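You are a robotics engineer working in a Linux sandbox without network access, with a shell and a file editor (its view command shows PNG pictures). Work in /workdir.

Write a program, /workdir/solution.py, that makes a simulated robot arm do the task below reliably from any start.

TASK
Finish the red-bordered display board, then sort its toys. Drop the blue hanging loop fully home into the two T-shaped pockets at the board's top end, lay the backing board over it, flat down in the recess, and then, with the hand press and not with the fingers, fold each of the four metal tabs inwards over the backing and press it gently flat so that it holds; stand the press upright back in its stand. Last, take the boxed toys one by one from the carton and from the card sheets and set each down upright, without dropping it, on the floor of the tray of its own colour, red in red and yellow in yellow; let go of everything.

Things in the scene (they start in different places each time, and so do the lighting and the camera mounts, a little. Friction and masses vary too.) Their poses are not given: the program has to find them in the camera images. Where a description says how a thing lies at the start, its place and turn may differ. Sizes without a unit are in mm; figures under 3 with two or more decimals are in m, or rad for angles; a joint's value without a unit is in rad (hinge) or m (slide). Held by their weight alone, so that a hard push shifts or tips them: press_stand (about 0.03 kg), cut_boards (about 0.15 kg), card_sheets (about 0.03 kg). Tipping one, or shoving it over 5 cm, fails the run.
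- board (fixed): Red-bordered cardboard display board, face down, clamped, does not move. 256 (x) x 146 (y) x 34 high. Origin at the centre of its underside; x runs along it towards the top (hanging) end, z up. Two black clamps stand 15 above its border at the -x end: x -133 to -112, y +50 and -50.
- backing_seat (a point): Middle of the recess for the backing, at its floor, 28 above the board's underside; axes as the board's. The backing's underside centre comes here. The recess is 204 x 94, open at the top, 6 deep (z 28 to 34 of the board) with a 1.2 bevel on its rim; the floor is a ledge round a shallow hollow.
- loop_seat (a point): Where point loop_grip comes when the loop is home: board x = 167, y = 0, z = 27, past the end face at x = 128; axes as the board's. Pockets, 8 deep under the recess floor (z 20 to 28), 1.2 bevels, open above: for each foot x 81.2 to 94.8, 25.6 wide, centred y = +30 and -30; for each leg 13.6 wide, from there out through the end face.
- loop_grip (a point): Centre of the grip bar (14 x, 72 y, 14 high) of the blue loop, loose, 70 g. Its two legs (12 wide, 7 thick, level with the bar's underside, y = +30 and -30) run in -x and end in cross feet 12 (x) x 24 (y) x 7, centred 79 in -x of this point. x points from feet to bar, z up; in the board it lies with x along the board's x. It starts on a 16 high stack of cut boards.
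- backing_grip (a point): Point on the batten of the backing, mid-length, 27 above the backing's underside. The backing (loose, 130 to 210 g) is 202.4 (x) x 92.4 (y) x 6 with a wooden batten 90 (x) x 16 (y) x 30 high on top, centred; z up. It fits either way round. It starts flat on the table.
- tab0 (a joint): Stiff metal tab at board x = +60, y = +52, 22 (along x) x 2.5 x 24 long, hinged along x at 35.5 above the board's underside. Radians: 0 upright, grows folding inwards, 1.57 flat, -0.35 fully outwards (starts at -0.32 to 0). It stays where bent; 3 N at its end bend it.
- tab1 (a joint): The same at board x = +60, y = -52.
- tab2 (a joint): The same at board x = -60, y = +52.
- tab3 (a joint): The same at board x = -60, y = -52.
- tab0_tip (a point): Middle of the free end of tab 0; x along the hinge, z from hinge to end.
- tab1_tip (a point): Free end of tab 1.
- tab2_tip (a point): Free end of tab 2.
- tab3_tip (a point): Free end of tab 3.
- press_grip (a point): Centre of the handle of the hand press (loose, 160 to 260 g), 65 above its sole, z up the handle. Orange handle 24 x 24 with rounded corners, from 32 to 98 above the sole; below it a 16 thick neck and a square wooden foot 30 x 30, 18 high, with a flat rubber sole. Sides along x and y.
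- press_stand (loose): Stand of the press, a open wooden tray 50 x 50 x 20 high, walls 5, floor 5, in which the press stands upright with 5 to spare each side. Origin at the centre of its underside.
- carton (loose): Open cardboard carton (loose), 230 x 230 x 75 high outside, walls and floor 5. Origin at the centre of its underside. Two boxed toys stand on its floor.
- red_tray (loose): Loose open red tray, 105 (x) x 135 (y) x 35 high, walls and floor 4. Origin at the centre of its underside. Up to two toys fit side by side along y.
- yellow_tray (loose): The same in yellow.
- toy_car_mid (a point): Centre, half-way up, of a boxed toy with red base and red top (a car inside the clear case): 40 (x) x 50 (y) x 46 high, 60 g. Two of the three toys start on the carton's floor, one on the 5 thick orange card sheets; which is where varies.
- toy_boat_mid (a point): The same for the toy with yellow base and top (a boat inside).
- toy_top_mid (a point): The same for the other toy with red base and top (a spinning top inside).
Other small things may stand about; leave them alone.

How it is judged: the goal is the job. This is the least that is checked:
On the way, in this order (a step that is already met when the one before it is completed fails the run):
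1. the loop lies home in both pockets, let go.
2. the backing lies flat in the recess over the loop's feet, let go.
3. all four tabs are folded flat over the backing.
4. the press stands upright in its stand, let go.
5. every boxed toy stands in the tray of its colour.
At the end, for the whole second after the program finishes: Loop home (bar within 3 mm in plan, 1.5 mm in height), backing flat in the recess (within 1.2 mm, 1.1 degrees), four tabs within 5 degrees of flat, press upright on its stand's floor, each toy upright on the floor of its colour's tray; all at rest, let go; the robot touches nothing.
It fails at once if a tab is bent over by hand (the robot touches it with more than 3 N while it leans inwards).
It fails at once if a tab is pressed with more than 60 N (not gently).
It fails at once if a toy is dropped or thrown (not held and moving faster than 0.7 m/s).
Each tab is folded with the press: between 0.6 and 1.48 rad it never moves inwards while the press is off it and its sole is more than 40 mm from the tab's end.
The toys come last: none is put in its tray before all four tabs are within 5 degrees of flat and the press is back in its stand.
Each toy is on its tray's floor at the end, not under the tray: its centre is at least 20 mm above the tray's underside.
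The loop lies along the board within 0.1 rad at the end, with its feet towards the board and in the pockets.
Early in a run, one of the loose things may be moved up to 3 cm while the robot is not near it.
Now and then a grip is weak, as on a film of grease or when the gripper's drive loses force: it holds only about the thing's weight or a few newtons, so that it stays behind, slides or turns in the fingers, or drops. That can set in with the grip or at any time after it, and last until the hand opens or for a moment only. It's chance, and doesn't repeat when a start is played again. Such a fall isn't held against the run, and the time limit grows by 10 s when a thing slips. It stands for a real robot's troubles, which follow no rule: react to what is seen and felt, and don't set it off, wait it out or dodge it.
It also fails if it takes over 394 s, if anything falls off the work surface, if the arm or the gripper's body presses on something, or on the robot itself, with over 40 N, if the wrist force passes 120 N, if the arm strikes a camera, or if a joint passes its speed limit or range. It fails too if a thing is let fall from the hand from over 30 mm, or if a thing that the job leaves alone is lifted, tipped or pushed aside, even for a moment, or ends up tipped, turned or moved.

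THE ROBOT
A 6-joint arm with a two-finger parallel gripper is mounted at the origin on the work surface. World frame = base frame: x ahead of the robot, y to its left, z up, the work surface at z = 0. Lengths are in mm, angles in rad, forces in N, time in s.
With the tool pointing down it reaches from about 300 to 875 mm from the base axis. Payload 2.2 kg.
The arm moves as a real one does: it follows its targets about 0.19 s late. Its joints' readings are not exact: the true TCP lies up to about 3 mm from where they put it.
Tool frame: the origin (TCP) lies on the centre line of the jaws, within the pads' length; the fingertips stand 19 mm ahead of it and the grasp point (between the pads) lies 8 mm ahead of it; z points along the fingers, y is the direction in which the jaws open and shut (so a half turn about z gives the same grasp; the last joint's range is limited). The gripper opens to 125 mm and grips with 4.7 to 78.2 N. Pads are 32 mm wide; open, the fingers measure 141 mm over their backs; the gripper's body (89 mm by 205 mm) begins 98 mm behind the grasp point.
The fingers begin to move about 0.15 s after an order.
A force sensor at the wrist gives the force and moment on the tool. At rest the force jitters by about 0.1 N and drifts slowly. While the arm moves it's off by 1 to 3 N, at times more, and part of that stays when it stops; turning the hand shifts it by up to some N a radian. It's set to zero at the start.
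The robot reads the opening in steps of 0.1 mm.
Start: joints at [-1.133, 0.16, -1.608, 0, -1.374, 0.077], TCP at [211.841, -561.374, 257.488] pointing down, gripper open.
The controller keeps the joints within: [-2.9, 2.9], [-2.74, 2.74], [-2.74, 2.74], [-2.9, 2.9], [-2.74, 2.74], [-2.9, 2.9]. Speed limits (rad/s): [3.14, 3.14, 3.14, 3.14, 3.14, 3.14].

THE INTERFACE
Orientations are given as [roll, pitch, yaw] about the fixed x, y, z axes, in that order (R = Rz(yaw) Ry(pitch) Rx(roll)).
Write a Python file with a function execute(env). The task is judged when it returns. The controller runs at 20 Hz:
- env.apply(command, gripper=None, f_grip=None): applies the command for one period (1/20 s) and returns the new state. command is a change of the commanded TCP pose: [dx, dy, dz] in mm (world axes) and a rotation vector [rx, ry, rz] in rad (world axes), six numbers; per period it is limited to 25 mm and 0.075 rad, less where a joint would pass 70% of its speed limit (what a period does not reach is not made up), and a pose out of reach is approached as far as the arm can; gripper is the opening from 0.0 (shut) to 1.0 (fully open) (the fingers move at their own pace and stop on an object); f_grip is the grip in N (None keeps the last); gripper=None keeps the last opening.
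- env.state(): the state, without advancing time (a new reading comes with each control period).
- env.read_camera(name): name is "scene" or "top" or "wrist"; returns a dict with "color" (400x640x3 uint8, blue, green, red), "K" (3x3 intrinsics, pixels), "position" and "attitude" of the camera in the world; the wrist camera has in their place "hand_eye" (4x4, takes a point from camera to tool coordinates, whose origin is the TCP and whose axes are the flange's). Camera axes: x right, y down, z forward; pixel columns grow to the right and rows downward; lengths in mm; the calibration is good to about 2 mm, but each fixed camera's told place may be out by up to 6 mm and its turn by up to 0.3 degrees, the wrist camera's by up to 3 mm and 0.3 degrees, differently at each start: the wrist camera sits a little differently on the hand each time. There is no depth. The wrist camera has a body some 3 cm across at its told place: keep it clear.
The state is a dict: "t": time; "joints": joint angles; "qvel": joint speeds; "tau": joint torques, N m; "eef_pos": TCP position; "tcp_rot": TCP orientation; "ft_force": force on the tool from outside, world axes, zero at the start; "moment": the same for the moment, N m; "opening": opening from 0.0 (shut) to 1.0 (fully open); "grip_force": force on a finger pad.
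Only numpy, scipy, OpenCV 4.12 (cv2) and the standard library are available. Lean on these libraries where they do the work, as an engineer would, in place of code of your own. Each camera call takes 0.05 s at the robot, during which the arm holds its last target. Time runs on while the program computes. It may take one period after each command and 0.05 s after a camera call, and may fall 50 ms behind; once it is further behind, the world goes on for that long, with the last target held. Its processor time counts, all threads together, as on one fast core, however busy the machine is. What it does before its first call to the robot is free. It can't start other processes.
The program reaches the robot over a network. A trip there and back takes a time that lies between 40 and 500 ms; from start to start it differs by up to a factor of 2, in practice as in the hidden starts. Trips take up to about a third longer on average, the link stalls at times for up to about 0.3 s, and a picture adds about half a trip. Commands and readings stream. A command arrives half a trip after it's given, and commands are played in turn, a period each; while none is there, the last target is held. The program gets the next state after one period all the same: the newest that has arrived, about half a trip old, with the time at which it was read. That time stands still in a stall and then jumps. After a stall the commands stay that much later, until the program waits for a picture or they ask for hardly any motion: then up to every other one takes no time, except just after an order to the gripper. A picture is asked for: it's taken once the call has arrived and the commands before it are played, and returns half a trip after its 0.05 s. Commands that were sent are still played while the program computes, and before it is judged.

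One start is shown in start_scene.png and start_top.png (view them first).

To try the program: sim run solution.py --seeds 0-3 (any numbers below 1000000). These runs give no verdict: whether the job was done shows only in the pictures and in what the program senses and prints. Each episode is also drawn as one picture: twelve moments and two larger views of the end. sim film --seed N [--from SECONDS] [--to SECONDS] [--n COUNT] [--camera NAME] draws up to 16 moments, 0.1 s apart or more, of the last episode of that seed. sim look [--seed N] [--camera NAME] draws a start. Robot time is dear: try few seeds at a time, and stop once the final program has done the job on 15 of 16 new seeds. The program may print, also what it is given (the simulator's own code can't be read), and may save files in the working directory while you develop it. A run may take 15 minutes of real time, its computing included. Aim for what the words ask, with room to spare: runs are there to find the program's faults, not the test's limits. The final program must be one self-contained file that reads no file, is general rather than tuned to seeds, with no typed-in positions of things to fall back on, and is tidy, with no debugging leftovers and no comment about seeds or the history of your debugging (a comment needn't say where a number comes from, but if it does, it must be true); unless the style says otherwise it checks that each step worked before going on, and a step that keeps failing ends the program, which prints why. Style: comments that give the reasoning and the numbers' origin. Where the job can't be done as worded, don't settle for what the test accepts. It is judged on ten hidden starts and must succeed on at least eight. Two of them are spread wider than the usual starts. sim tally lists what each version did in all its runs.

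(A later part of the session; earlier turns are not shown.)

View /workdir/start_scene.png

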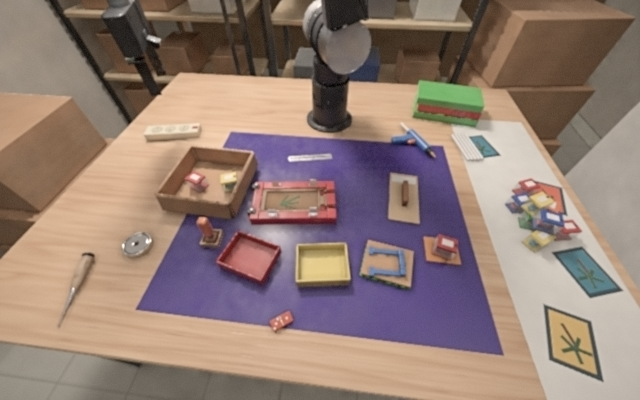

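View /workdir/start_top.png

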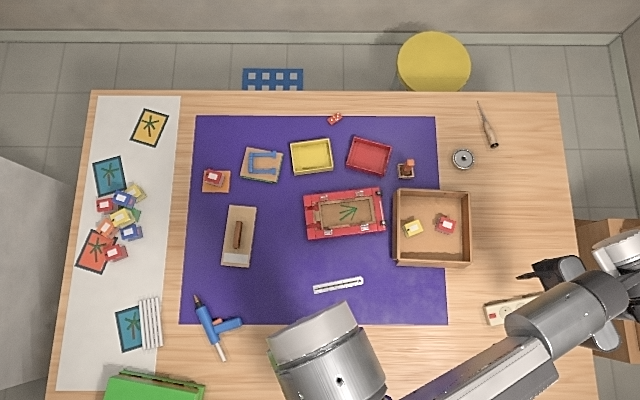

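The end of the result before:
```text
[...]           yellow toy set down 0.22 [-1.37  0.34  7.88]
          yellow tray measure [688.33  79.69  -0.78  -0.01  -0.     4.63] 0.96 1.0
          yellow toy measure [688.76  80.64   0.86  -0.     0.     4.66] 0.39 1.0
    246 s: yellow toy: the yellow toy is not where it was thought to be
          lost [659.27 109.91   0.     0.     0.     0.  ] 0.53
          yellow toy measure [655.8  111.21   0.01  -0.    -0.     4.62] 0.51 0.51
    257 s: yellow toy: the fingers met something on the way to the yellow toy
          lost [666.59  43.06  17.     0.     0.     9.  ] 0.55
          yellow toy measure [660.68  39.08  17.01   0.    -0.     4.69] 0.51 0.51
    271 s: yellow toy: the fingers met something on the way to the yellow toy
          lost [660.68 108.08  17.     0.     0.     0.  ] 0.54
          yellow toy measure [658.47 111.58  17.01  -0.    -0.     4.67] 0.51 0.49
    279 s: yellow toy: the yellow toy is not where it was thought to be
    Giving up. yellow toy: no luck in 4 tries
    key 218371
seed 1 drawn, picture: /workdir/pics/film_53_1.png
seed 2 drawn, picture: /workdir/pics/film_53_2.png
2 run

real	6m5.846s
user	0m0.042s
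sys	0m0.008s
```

```bash
cd /workdir; python3 - <<'E'
import pickle,cv2,numpy as np
np.set_printoptions(precision=1,suppress=True)
l,p=pickle.load(open('dev/d/run_206942.pkl','rb'))
ims=[c['color'] for c in p if 70<c['state']['t']<99]
for c,g,s in l[::3]:
    if 74<s['t']<91: print(round(s['t'],2),s['eef_pos'],s['ft_force'],round(s['opening']*125,1),round(s['grip_force'],1))
l,p=pickle.load(open('dev/d/run_218371.pkl','rb'))
for c,g,s in l[::2]:
    if 143<s['t']<147: print(round(s['t'],2),s['eef_pos'],s['ft_force'],round(s['opening']*125,1),round(s['grip_force'],1))
ims=ims[:5]+[c['color'] for c in p if 125<c['state']['t']<131 or 226<c['state']['t']<247]
ims+=[0*ims[0]]*(-len(ims)%3)
cv2.imwrite('dev/m.png',np.vstack([np.hstack(ims[i:i+3]) for i in range(0,len(ims),3)]))
E
```

View /workdir/dev/m.png

```text
74.14 [ 584.1 -101.1  119.8] [-0.7 -0.3 -1.6] 23.5 70.0
74.29 [ 584.1 -101.1  119.8] [-0.8 -0.5 -1.6] 23.5 70.0
74.44 [ 583.7 -101.   119.4] [-0.1 -0.5 -1.4] 23.5 70.0
74.59 [ 580.8 -100.7  118.7] [-0.9 -0.5 -2.2] 23.5 70.0
74.74 [ 578.6 -100.8  119.5] [-0.4 -0.1 -2. ] 23.5 70.0
74.89 [ 575.6 -101.7  119.7] [-0.4 -0.5 -1.3] 23.5 70.0
75.04 [ 572.6 -102.5  119.8] [-0.9 -0.2 -1.9] 23.5 70.0
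75.19 [ 571.1 -102.9  120.1] [ 1.8  0.3 -2. ] 23.5 70.0
75.34 [ 569.3 -103.3  120.6] [ 3.7  0.3 -2.5] 23.5 70.0
75.49 [ 566.  -103.7  120.5] [ 4.5  0.2 -2.4] 23.5 70.0
75.64 [ 562.8 -104.2  120.5] [ 5.2  0.3 -1.8] 23.5 70.0
75.79 [ 559.3 -104.6  120.6] [ 3.7  1.  -0.6] 23.5 70.0
75.94 [ 555.2 -105.1  120.1] [ 3.4 -0.3 -0.8] 23.5 70.0
76.09 [ 551.2 -105.5  119.7] [ 1.5 -0.3 -0.2] 23.5 70.0
76.24 [ 547.2 -105.9  119.6] [-0.3 -0.3  0.9] 23.5 70.0
76.39 [ 544.5 -106.2  119.4] [ 0.2  0.3 -0.3] 23.5 70.0
76.54 [ 542.  -106.7  119.5] [ 0.5 -0.3 -0.6] 23.5 70.0
76.69 [ 539.3 -107.1  119.5] [-0.  -0.4 -1. ] 23.5 70.0
76.84 [ 536.8 -107.5  119.6] [-0.5 -0.4 -1.1] 23.5 70.0
76.99 [ 536.4 -107.6  119.6] [-0.5 -0.3 -1.1] 23.5 70.0
77.14 [ 536.4 -107.6  119.6] [-0.6 -0.4 -1.2] 23.5 70.0
77.29 [ 536.4 -107.6  119.6] [-0.4 -0.3 -1.3] 23.5 70.0
77.44 [ 536.4 -107.6  119.6] [-0.5 -0.3 -1.5] 23.5 70.0
77.59 [ 536.4 -107.6  119.7] [-0.7 -0.1 -1.4] 23.5 70.0
77.74 [ 536.5 -107.7  119.6] [-1.  -0.6 -1.4] 23.5 70.0
77.89 [ 536.5 -107.7  119.5] [-1.4 -0.1 -0.1] 23.5 70.0
78.04 [ 536.5 -107.7  119.1] [-2.4 -0.4  2.1] 23.5 70.0
78.19 [ 535.9 -107.8  117.6] [-2.9 -0.4  1.6] 23.5 70.0
78.34 [ 536.1 -107.8  116.6] [-2.9 -0.3  1.6] 23.5 70.0
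78.49 [ 536.4 -107.8  115.8] [-2.3 -0.7  2. ] 23.5 70.0
78.64 [ 536.4 -107.8  115.1] [-2.4 -0.5  1.7] 23.5 70.0
78.79 [ 536.5 -107.8  114.3] [-2.5 -0.3  1.2] 23.5 70.0
78.94 [ 536.6 -107.9  113.6] [-2.2 -0.8  1.6] 23.5 70.0
79.09 [ 536.6 -107.9  112.9] [-2.2 -0.5  0.8] 23.5 70.0
79.24 [ 536.5 -107.9  112.1] [-2.4 -0.8  1. ] 23.5 70.0
79.39 [ 536.6 -107.9  111.3] [-2.  -0.6  0.8] 23.5 70.0
79.54 [ 536.6 -107.9  110.6] [-2.4 -0.4  1.2] 23.5 70.0
79.69 [ 536.5 -107.9  109.9] [-1.8 -0.3  1.4] 23.5 70.0
79.84 [ 536.5 -107.9  109.6] [-3.1 -0.6  4.5] 23.5 70.0
79.99 [ 536.6 -107.9  109.5] [-4.5  0.1  8.7] 23.5 70.0
80.14 [ 536.6 -107.9  109.5] [-5.3  0.2 12.4] 23.5 70.0
80.29 [ 536.7 -108.   109.4] [-6.5  0.5 15.9] 23.5 70.0
80.43 [ 536.7 -108.   109.4] [-7.3  1.  18.7] 23.5 70.0
80.59 [ 536.7 -108.   109.4] [-6.7  0.7 16.9] 23.5 70.0
80.74 [ 536.4 -107.8  109.6] [-1.2 -1.1 -0.7] 23.5 70.0
80.89 [ 534.9 -107.2  118.3] [-0.3 -0.3 -3.3] 23.5 70.0
81.04 [ 537.5 -107.5  134.8] [-0.  -0.9 -1.9] 23.5 70.0
81.19 [ 537.6 -107.5  143. ] [-1.  -0.8 -0.9] 23.5 70.0
81.34 [ 538.2 -100.4  143.9] [-2.4 -1.7 -2. ] 23.5 70.0
81.49 [543.9 -80.2 145.2] [-0.  -0.6 -2.6] 23.5 70.0
81.64 [550.4 -52.9 144.9] [-1.1  0.7 -2.3] 23.5 70.0
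81.79 [557.4 -24.3 144.8] [ 1.5  0.2 -1.5] 23.5 70.0
81.94 [563.3   0.  144.7] [-1.5  2.2 -2.2] 23.5 70.0
82.09 [566.5  13.8 144.6] [-0.7  1.2 -1.9] 23.5 70.0
82.24 [567.2  16.8 141.7] [-1.1  0.2 -1.7] 23.5 70.0
82.39 [568.7  17.1 132.4] [-0.6 -0.3 -1.7] 23.5 70.0
82.54 [566.7  17.1 122.2] [-0.9 -0.9 -3. ] 23.5 70.0
82.69 [567.7  17.5 120.5] [-0.4  0.1 -1.8] 23.5 70.0
82.84 [567.9  17.7 120.4] [-0.7 -0.  -1.6] 23.5 70.0
82.99 [567.8  17.8 120.1] [-0.5 -0.1 -1.8] 23.5 70.0
83.14 [567.6  17.8 119.9] [-0.6 -0.4 -1.9] 23.5 70.0
83.86 [567.5  17.8 119.8] [-0.5 -0.  -1.8] 23.5 70.0
84.01 [567.6  17.8 119.8] [-0.5 -0.1 -1.9] 23.5 70.0
84.16 [567.7  17.8 119.8] [-0.6  0.  -1.7] 23.5 70.0
84.31 [565.9  17.6 121.1] [-1.7 -0.  -3.6] 23.5 70.0
84.46 [566.9  17.7 132.3] [-1.  -1.1 -2.2] 23.5 70.0
84.61 [568.4  17.9 142.6] [-0.4  0.2 -0.9] 23.5 70.0
84.76 [567.7  17.8 144.3] [-1.3  0.6 -1.8] 23.5 70.0
84.91 [568.4  14.1 145.3] [ 0.1 -0.8 -1. ] 23.5 70.0
85.06 [569.8   7.5 145.6] [-1.1 -0.4 -2.1] 23.5 70.0
85.21 [571.6  -2.  145.6] [-2.   0.8 -1.4] 23.5 70.0
85.36 [573.8 -13.9 145.6] [-0.4  0.9 -1.8] 23.5 70.0
85.51 [576.5 -28.  145.5] [ 1.   1.8 -2.4] 23.5 70.0
85.66 [579.5 -43.9 145.5] [ 0.9  1.9 -2.1] 23.5 70.0
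85.81 [582.8 -61.3 145.4] [ 0.7  3.1 -0.2] 23.5 70.0
85.96 [586.4 -79.8 145.4] [ 0.2  2.9 -1.5] 23.5 70.0
86.11 [590.  -99.2 145.3] [ 1.5  3.5 -1.7] 23.5 70.0
86.26 [ 593.8 -119.1  145.2] [ 2.   2.4 -1.7] 23.5 70.0
86.41 [ 597.5 -139.1  145.1] [ 2.   3.5 -3.2] 23.5 70.0
86.56 [ 601.2 -158.9  145. ] [ 1.8  5.4 -1.1] 23.5 70.0
86.71 [ 604.9 -178.3  144.8] [ 1.3  7.1 -1.9] 23.5 70.0
86.86 [ 608.3 -196.8  144.7] [-1.   6.7 -2.6] 23.5 70.0
87.01 [ 611.5 -214.1  144.5] [-1.   5.2 -1.1] 23.5 70.0
87.16 [ 614.3 -227.3  144.2] [-3.2 12.5  1.5] 23.5 70.0
87.31 [ 618.8 -240.9  144.3] [ 0.5 11.7 -1.2] 23.5 70.0
87.46 [ 620.9 -252.1  144.3] [-0.3 12.4 -0.4] 23.5 70.0
87.61 [ 622.6 -261.7  144.2] [-0.9 11.5 -0.2] 23.5 70.0
87.76 [ 623.7 -268.2  144.2] [-1.5 10.7  0.2] 23.5 70.0
87.91 [ 624.2 -271.8  144.2] [-1.5 11.6 -0.6] 23.5 70.0
88.06 [ 623.9 -273.6  145.1] [-0.4 10.9 -4.1] 23.5 70.0
88.21 [ 621.9 -278.2  149.5] [-3.3  5.3 -1.6] 23.5 70.0
88.36 [ 622.5 -278.5  151.1] [-2.8  6.8 -2.3] 23.5 70.0
88.51 [ 622.6 -278.   151.2] [-2.8  6.9 -1.4] 23.5 70.0
88.66 [ 622.6 -277.9  151.2] [-3.   6.7 -2. ] 23.5 70.0
88.81 [ 622.7 -277.8  151.2] [-3.4  6.6 -1.7] 23.5 70.0
88.96 [ 622.8 -277.6  151.2] [-3.2  6.8 -1.8] 23.5 70.0
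89.1 [ 622.8 -277.6  151.2] [-3.2  6.7 -1.9] 23.5 70.0
89.26 [ 622.9 -277.2  151.2] [-3.1  6.8 -1.7] 23.5 70.0
89.41 [ 623.  -277.   151.2] [-3.2  6.9 -1.5] 23.5 70.0
89.56 [ 623.1 -276.9  151.2] [-3.2  6.7 -1.7] 23.5 70.0
89.71 [ 624.2 -277.3  151.1] [-3.   6.4 -1.3] 23.5 70.0
89.86 [ 623.8 -277.2  148.5] [-3.5  6.5 -1.6] 23.5 70.0
90.01 [ 623.8 -277.2  147.3] [-3.4  7.5  4.3] 23.5 70.0
90.16 [ 624.  -277.3  146.5] [-4.6  8.2  9.2] 23.5 70.0
90.31 [ 624.2 -277.4  145.8] [-5.2  8.9 13.7] 23.5 70.0
90.46 [ 624.3 -277.5  145.2] [-5.9  9.6 16.6] 23.5 70.0
90.61 [ 624.5 -277.3  145.1] [-6.1  9.7 13.5] 23.7 30.2
90.76 [ 624.6 -277.2  146. ] [-3.8  8.   2.2] 24.2 0.3
90.91 [ 623.2 -276.8  145.1] [-3.   6.9 -0.2] 35.3 0.1
143.06 [ 424.5 -229.    57.9] [-0.6 -1.  -0.2] 56.0 0.0
143.16 [ 424.5 -229.    56. ] [-0.5 -0.2 -0.1] 56.0 0.0
143.26 [ 424.5 -229.    54. ] [-0.7 -0.4 -0.4] 56.0 0.0
143.36 [ 424.5 -229.    52.1] [-0.3 -0.  -0.5] 56.0 0.0
143.46 [ 424.5 -229.    50.1] [-0.  -0.1  0. ] 56.0 0.0
143.56 [ 424.5 -229.    48.2] [-1.  -0.6  0.5] 56.0 0.0
143.66 [ 424.5 -229.    46.2] [-0.6 -0.1  0.5] 56.0 0.0
143.76 [ 424.5 -229.    44.3] [-0.5 -0.5  0.4] 56.0 0.0
143.86 [ 424.5 -229.    42.3] [-0.5  0.  -0.2] 56.0 0.0
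143.95 [ 424.4 -228.9   40.6] [-0.1 -0.4 -0.2] 56.0 0.0
144.06 [ 424.3 -228.9   39.7] [-0.2 -0.3 -0.2] 56.0 0.0
144.16 [ 424.5 -229.    39.6] [-0.1 -0.1  0.1] 56.0 0.0
144.26 [ 424.5 -229.    39.5] [-0.1 -0.1 -0.1] 56.0 0.0
144.36 [ 424.6 -229.    39.5] [-0.2 -0.1 -0.1] 56.0 0.0
144.46 [ 424.5 -229.    39.5] [-0.2 -0.1 -0.2] 56.0 0.0
144.56 [ 424.5 -229.    39.5] [-0.2 -0.2 -0.1] 56.0 0.0
144.66 [ 424.5 -229.    39.4] [-0.1 -0.1 -0. ] 56.0 0.0
144.76 [ 424.5 -229.    39.4] [-0.2 -0.1 -0.2] 54.0 0.0
144.86 [ 424.5 -229.    39.4] [-0.4 -0.1 -0.2] 39.9 30.0
144.96 [ 424.5 -229.    39.4] [-0.3 -0.1  0.1] 39.9 30.0
145.06 [ 424.5 -229.    39.4] [-0.2  0.1  0.8] 40.0 12.6
145.16 [ 424.5 -229.    39.4] [ 0.  -0.1  0.1] 40.0 2.3
145.26 [ 424.5 -229.    39.4] [-0.1 -0.1 -0. ] 40.0 2.2
145.35 [ 424.5 -229.    39.4] [-0.2 -0.1 -0. ] 40.0 2.2
145.46 [ 424.5 -229.    39.4] [ 0. -0.  0.] 40.0 2.2
145.56 [ 424.5 -229.    39.4] [-0.1 -0.3  0.2] 40.0 2.2
145.66 [ 423.5 -228.6   40.4] [ 0.7 -1.4 -1.3] 40.0 2.2
145.76 [ 421.8 -227.8   46.4] [ 0.1 -0.5 -1.5] 40.0 2.2
145.86 [ 422.7 -228.2   58.4] [ 1.1 -0.5 -0.6] 40.0 2.2
145.96 [ 424.2 -228.8   74. ] [ 0.5  1.  -1.4] 25.3 0.0
146.06 [ 424.7 -229.    90.7] [ 0.9 -0.3  0.4] 3.1 0.0
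146.16 [ 424.8 -229.1  107.5] [ 1.1 -1.2 -0.4] 0.5 0.0
146.26 [ 425.  -229.2  123.3] [ 0.8 -0.4  1.2] 0.5 0.0
146.36 [ 425.2 -229.2  136.3] [ 0.5 -0.8  2. ] 0.5 0.0
146.46 [ 425.3 -229.3  144.7] [-0.1 -1.2  0.7] 0.5 0.0
146.56 [ 424.7 -229.   147.4] [-0.3 -0.   0. ] 11.6 0.0
146.66 [ 423.9 -228.7  147.8] [-0.4 -0.2 -0. ] 37.1 0.0
146.76 [ 423.9 -228.7  148.2] [ 0.1 -0.2 -0.3] 53.5 0.0
146.86 [ 424.1 -228.8  148.6] [-0.2 -0.1 -0.1] 55.7 0.0
146.96 [ 424.2 -228.8  148.8] [-0.3 -0.1  0.1] 55.9 0.0
```

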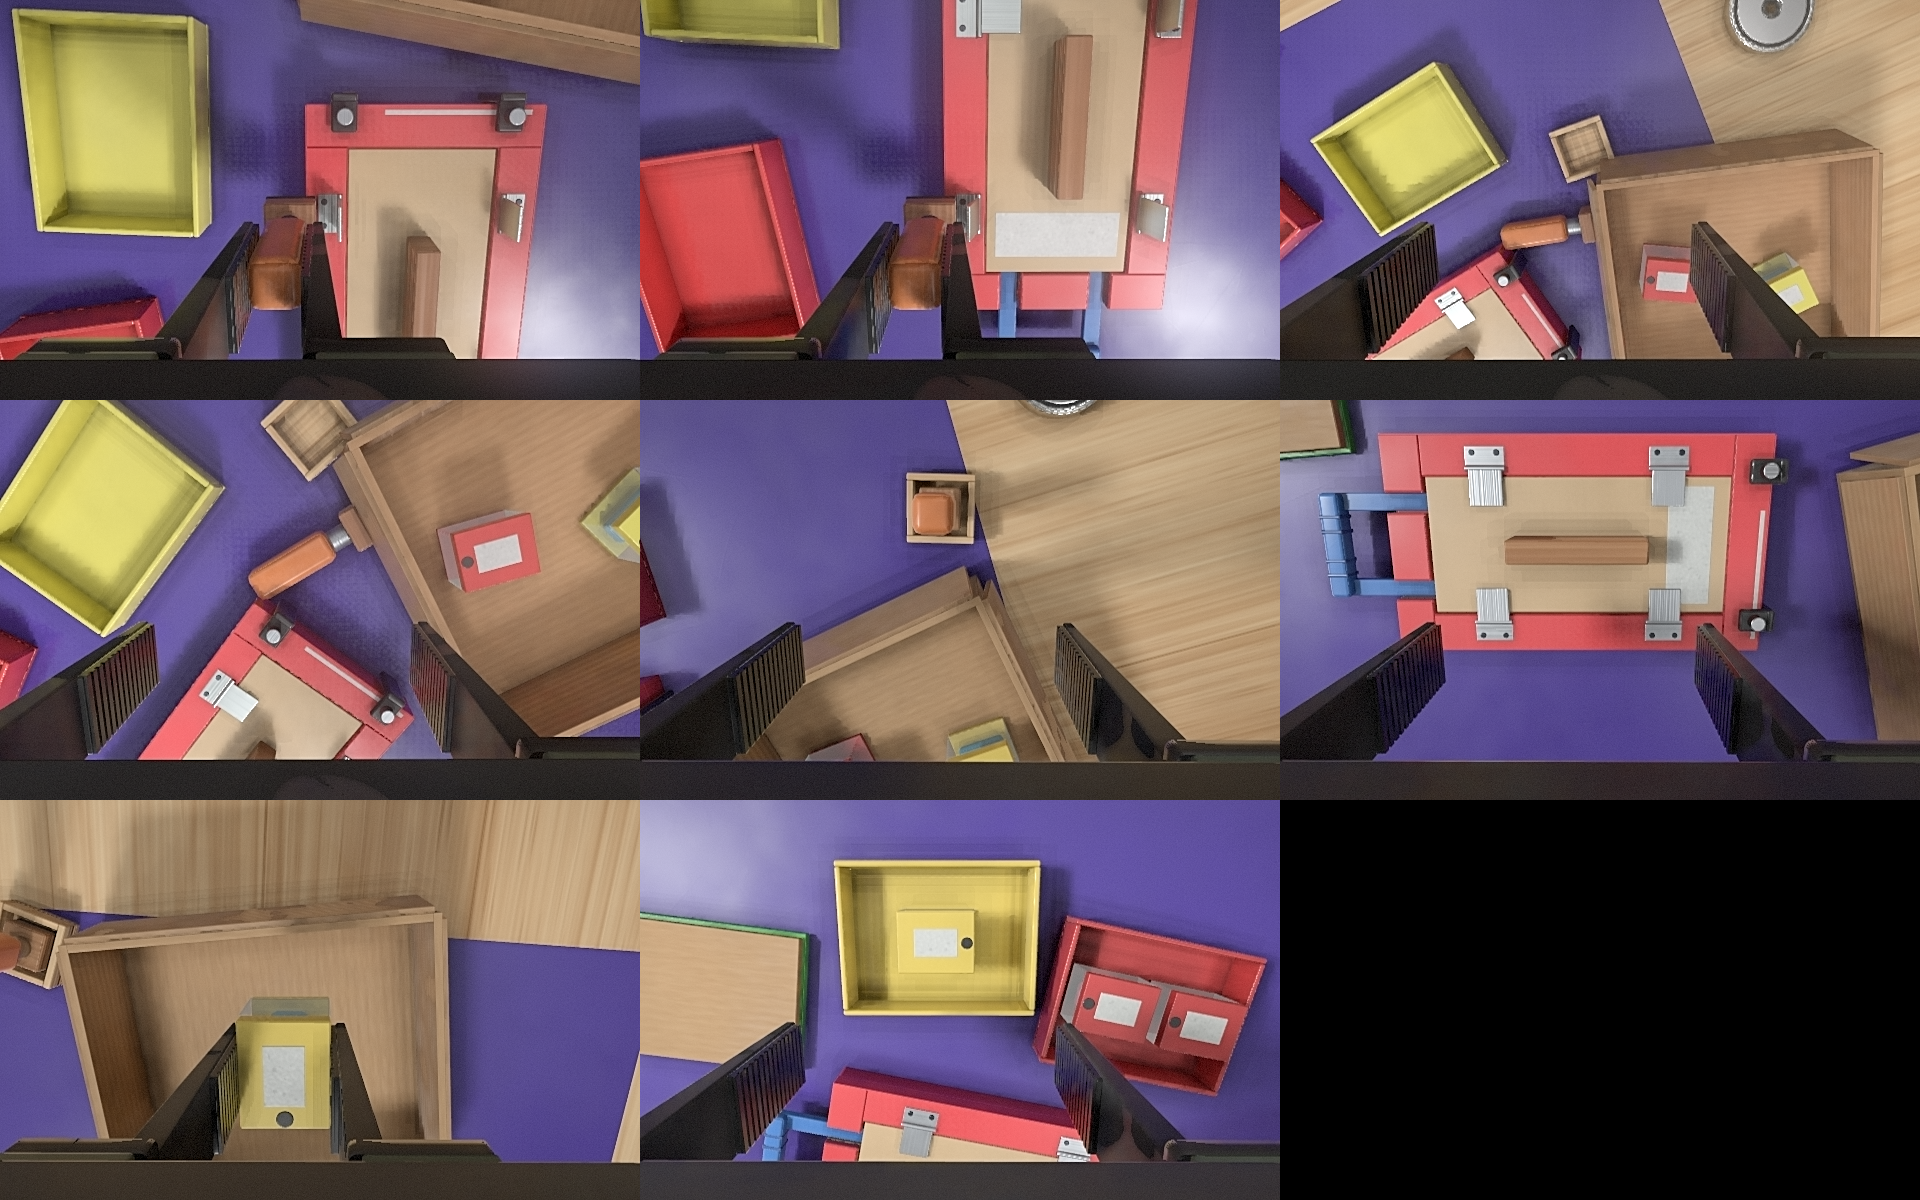

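```bash
cd /workdir; cat > dev/e3.py <<'E'
def run(self):
    arm=self.arm
    arm.move(arm.position+[0,0,5]);arm.wait(1.2);arm.adopt_reading()
    for toy,xy,turn in zip(self.toys,((400,-60),(400,140),(330,40)),(0,1,1)):
        self.locate(toy)
        if turn: toy.grip=Grip(50,64,35,46,0,np.pi,30)
        self.pick(toy,115)
        T=pose(*xy,150,1.2)@FLIP; arm.go(T)
        T=pose(*xy,0,1.2)@transform([0,0,70],Rotation.from_euler('y',1.05))@FLIP
        arm.go(T);arm.lower(20,15,5);print(arm.state['joints']);arm.open(70);arm.rise(150)
        self.look_at(np.array(xy),0.3)
    self.look_at(np.array([380,40]),0,240,10)
Job.run=run
E
cat src/a_vision.py src/b_arm.py src/c_job.py dev/e3.py dev/rec.py > dev/run.py; sim run dev/run.py --seeds 5 | grep -v spot; python3 - <<'E'
import pickle,cv2,numpy as np
l,p=pickle.load(open('dev/d/run_216895.pkl','rb'));pickle.dump((l,p),open('dev/d/tipped.pkl','wb'))
def cr(i,x,y,w,h,f): return cv2.resize(p[i]['color'][y:y+h,x:x+w],None,fx=f,fy=f,interpolation=cv2.INTER_CUBIC)
cv2.imwrite('dev/m.png',np.vstack([np.hstack([cr(i,200,50,200,200,3) for i in (5,8,11)]),cr(12,20,20,600,280,3)]))
E
```

View /workdir/dev/m.png

```text
seed 5: ran (87.31 s, 2.92 s of it while the program computed)
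  peaks (forces smoothed over 0.04 s; joint_speed as a share of its limit): {'wrist_N': 26.49, 'joint_speed': 0.46}
  printed:
          red toy measure [ 474.17 -446.83    4.36   -0.      0.    141.37] 1.29 1.0
          red toy hold [ 0.   -0.41  1.54 -0.06 -0.    0.21] 0.92
    [ 0.5   0.63 -1.92 -0.6  -1.54 -0.37]
          red toy measure [535.85 434.79   4.71   0.     0.     0.86] 1.25 1.0
          red toy hold [-0.8   0.01 -0.41  0.01 -0.17 -0.7 ] 0.78
    [ 0.77  0.83 -1.58 -0.38 -1.74 -0.28]
          yellow toy measure [ 477.32 -333.1     4.95   -0.      0.    157.71] 1.29 1.0
          yellow toy hold [ 0.44  0.    0.96  0.   -0.01  0.03] 0.53
    [ 0.73  0.66 -1.91 -0.41 -1.58 -0.25]
    key 216895
seed 5 drawn, picture: /workdir/pics/film_54_5.png
1 run
```

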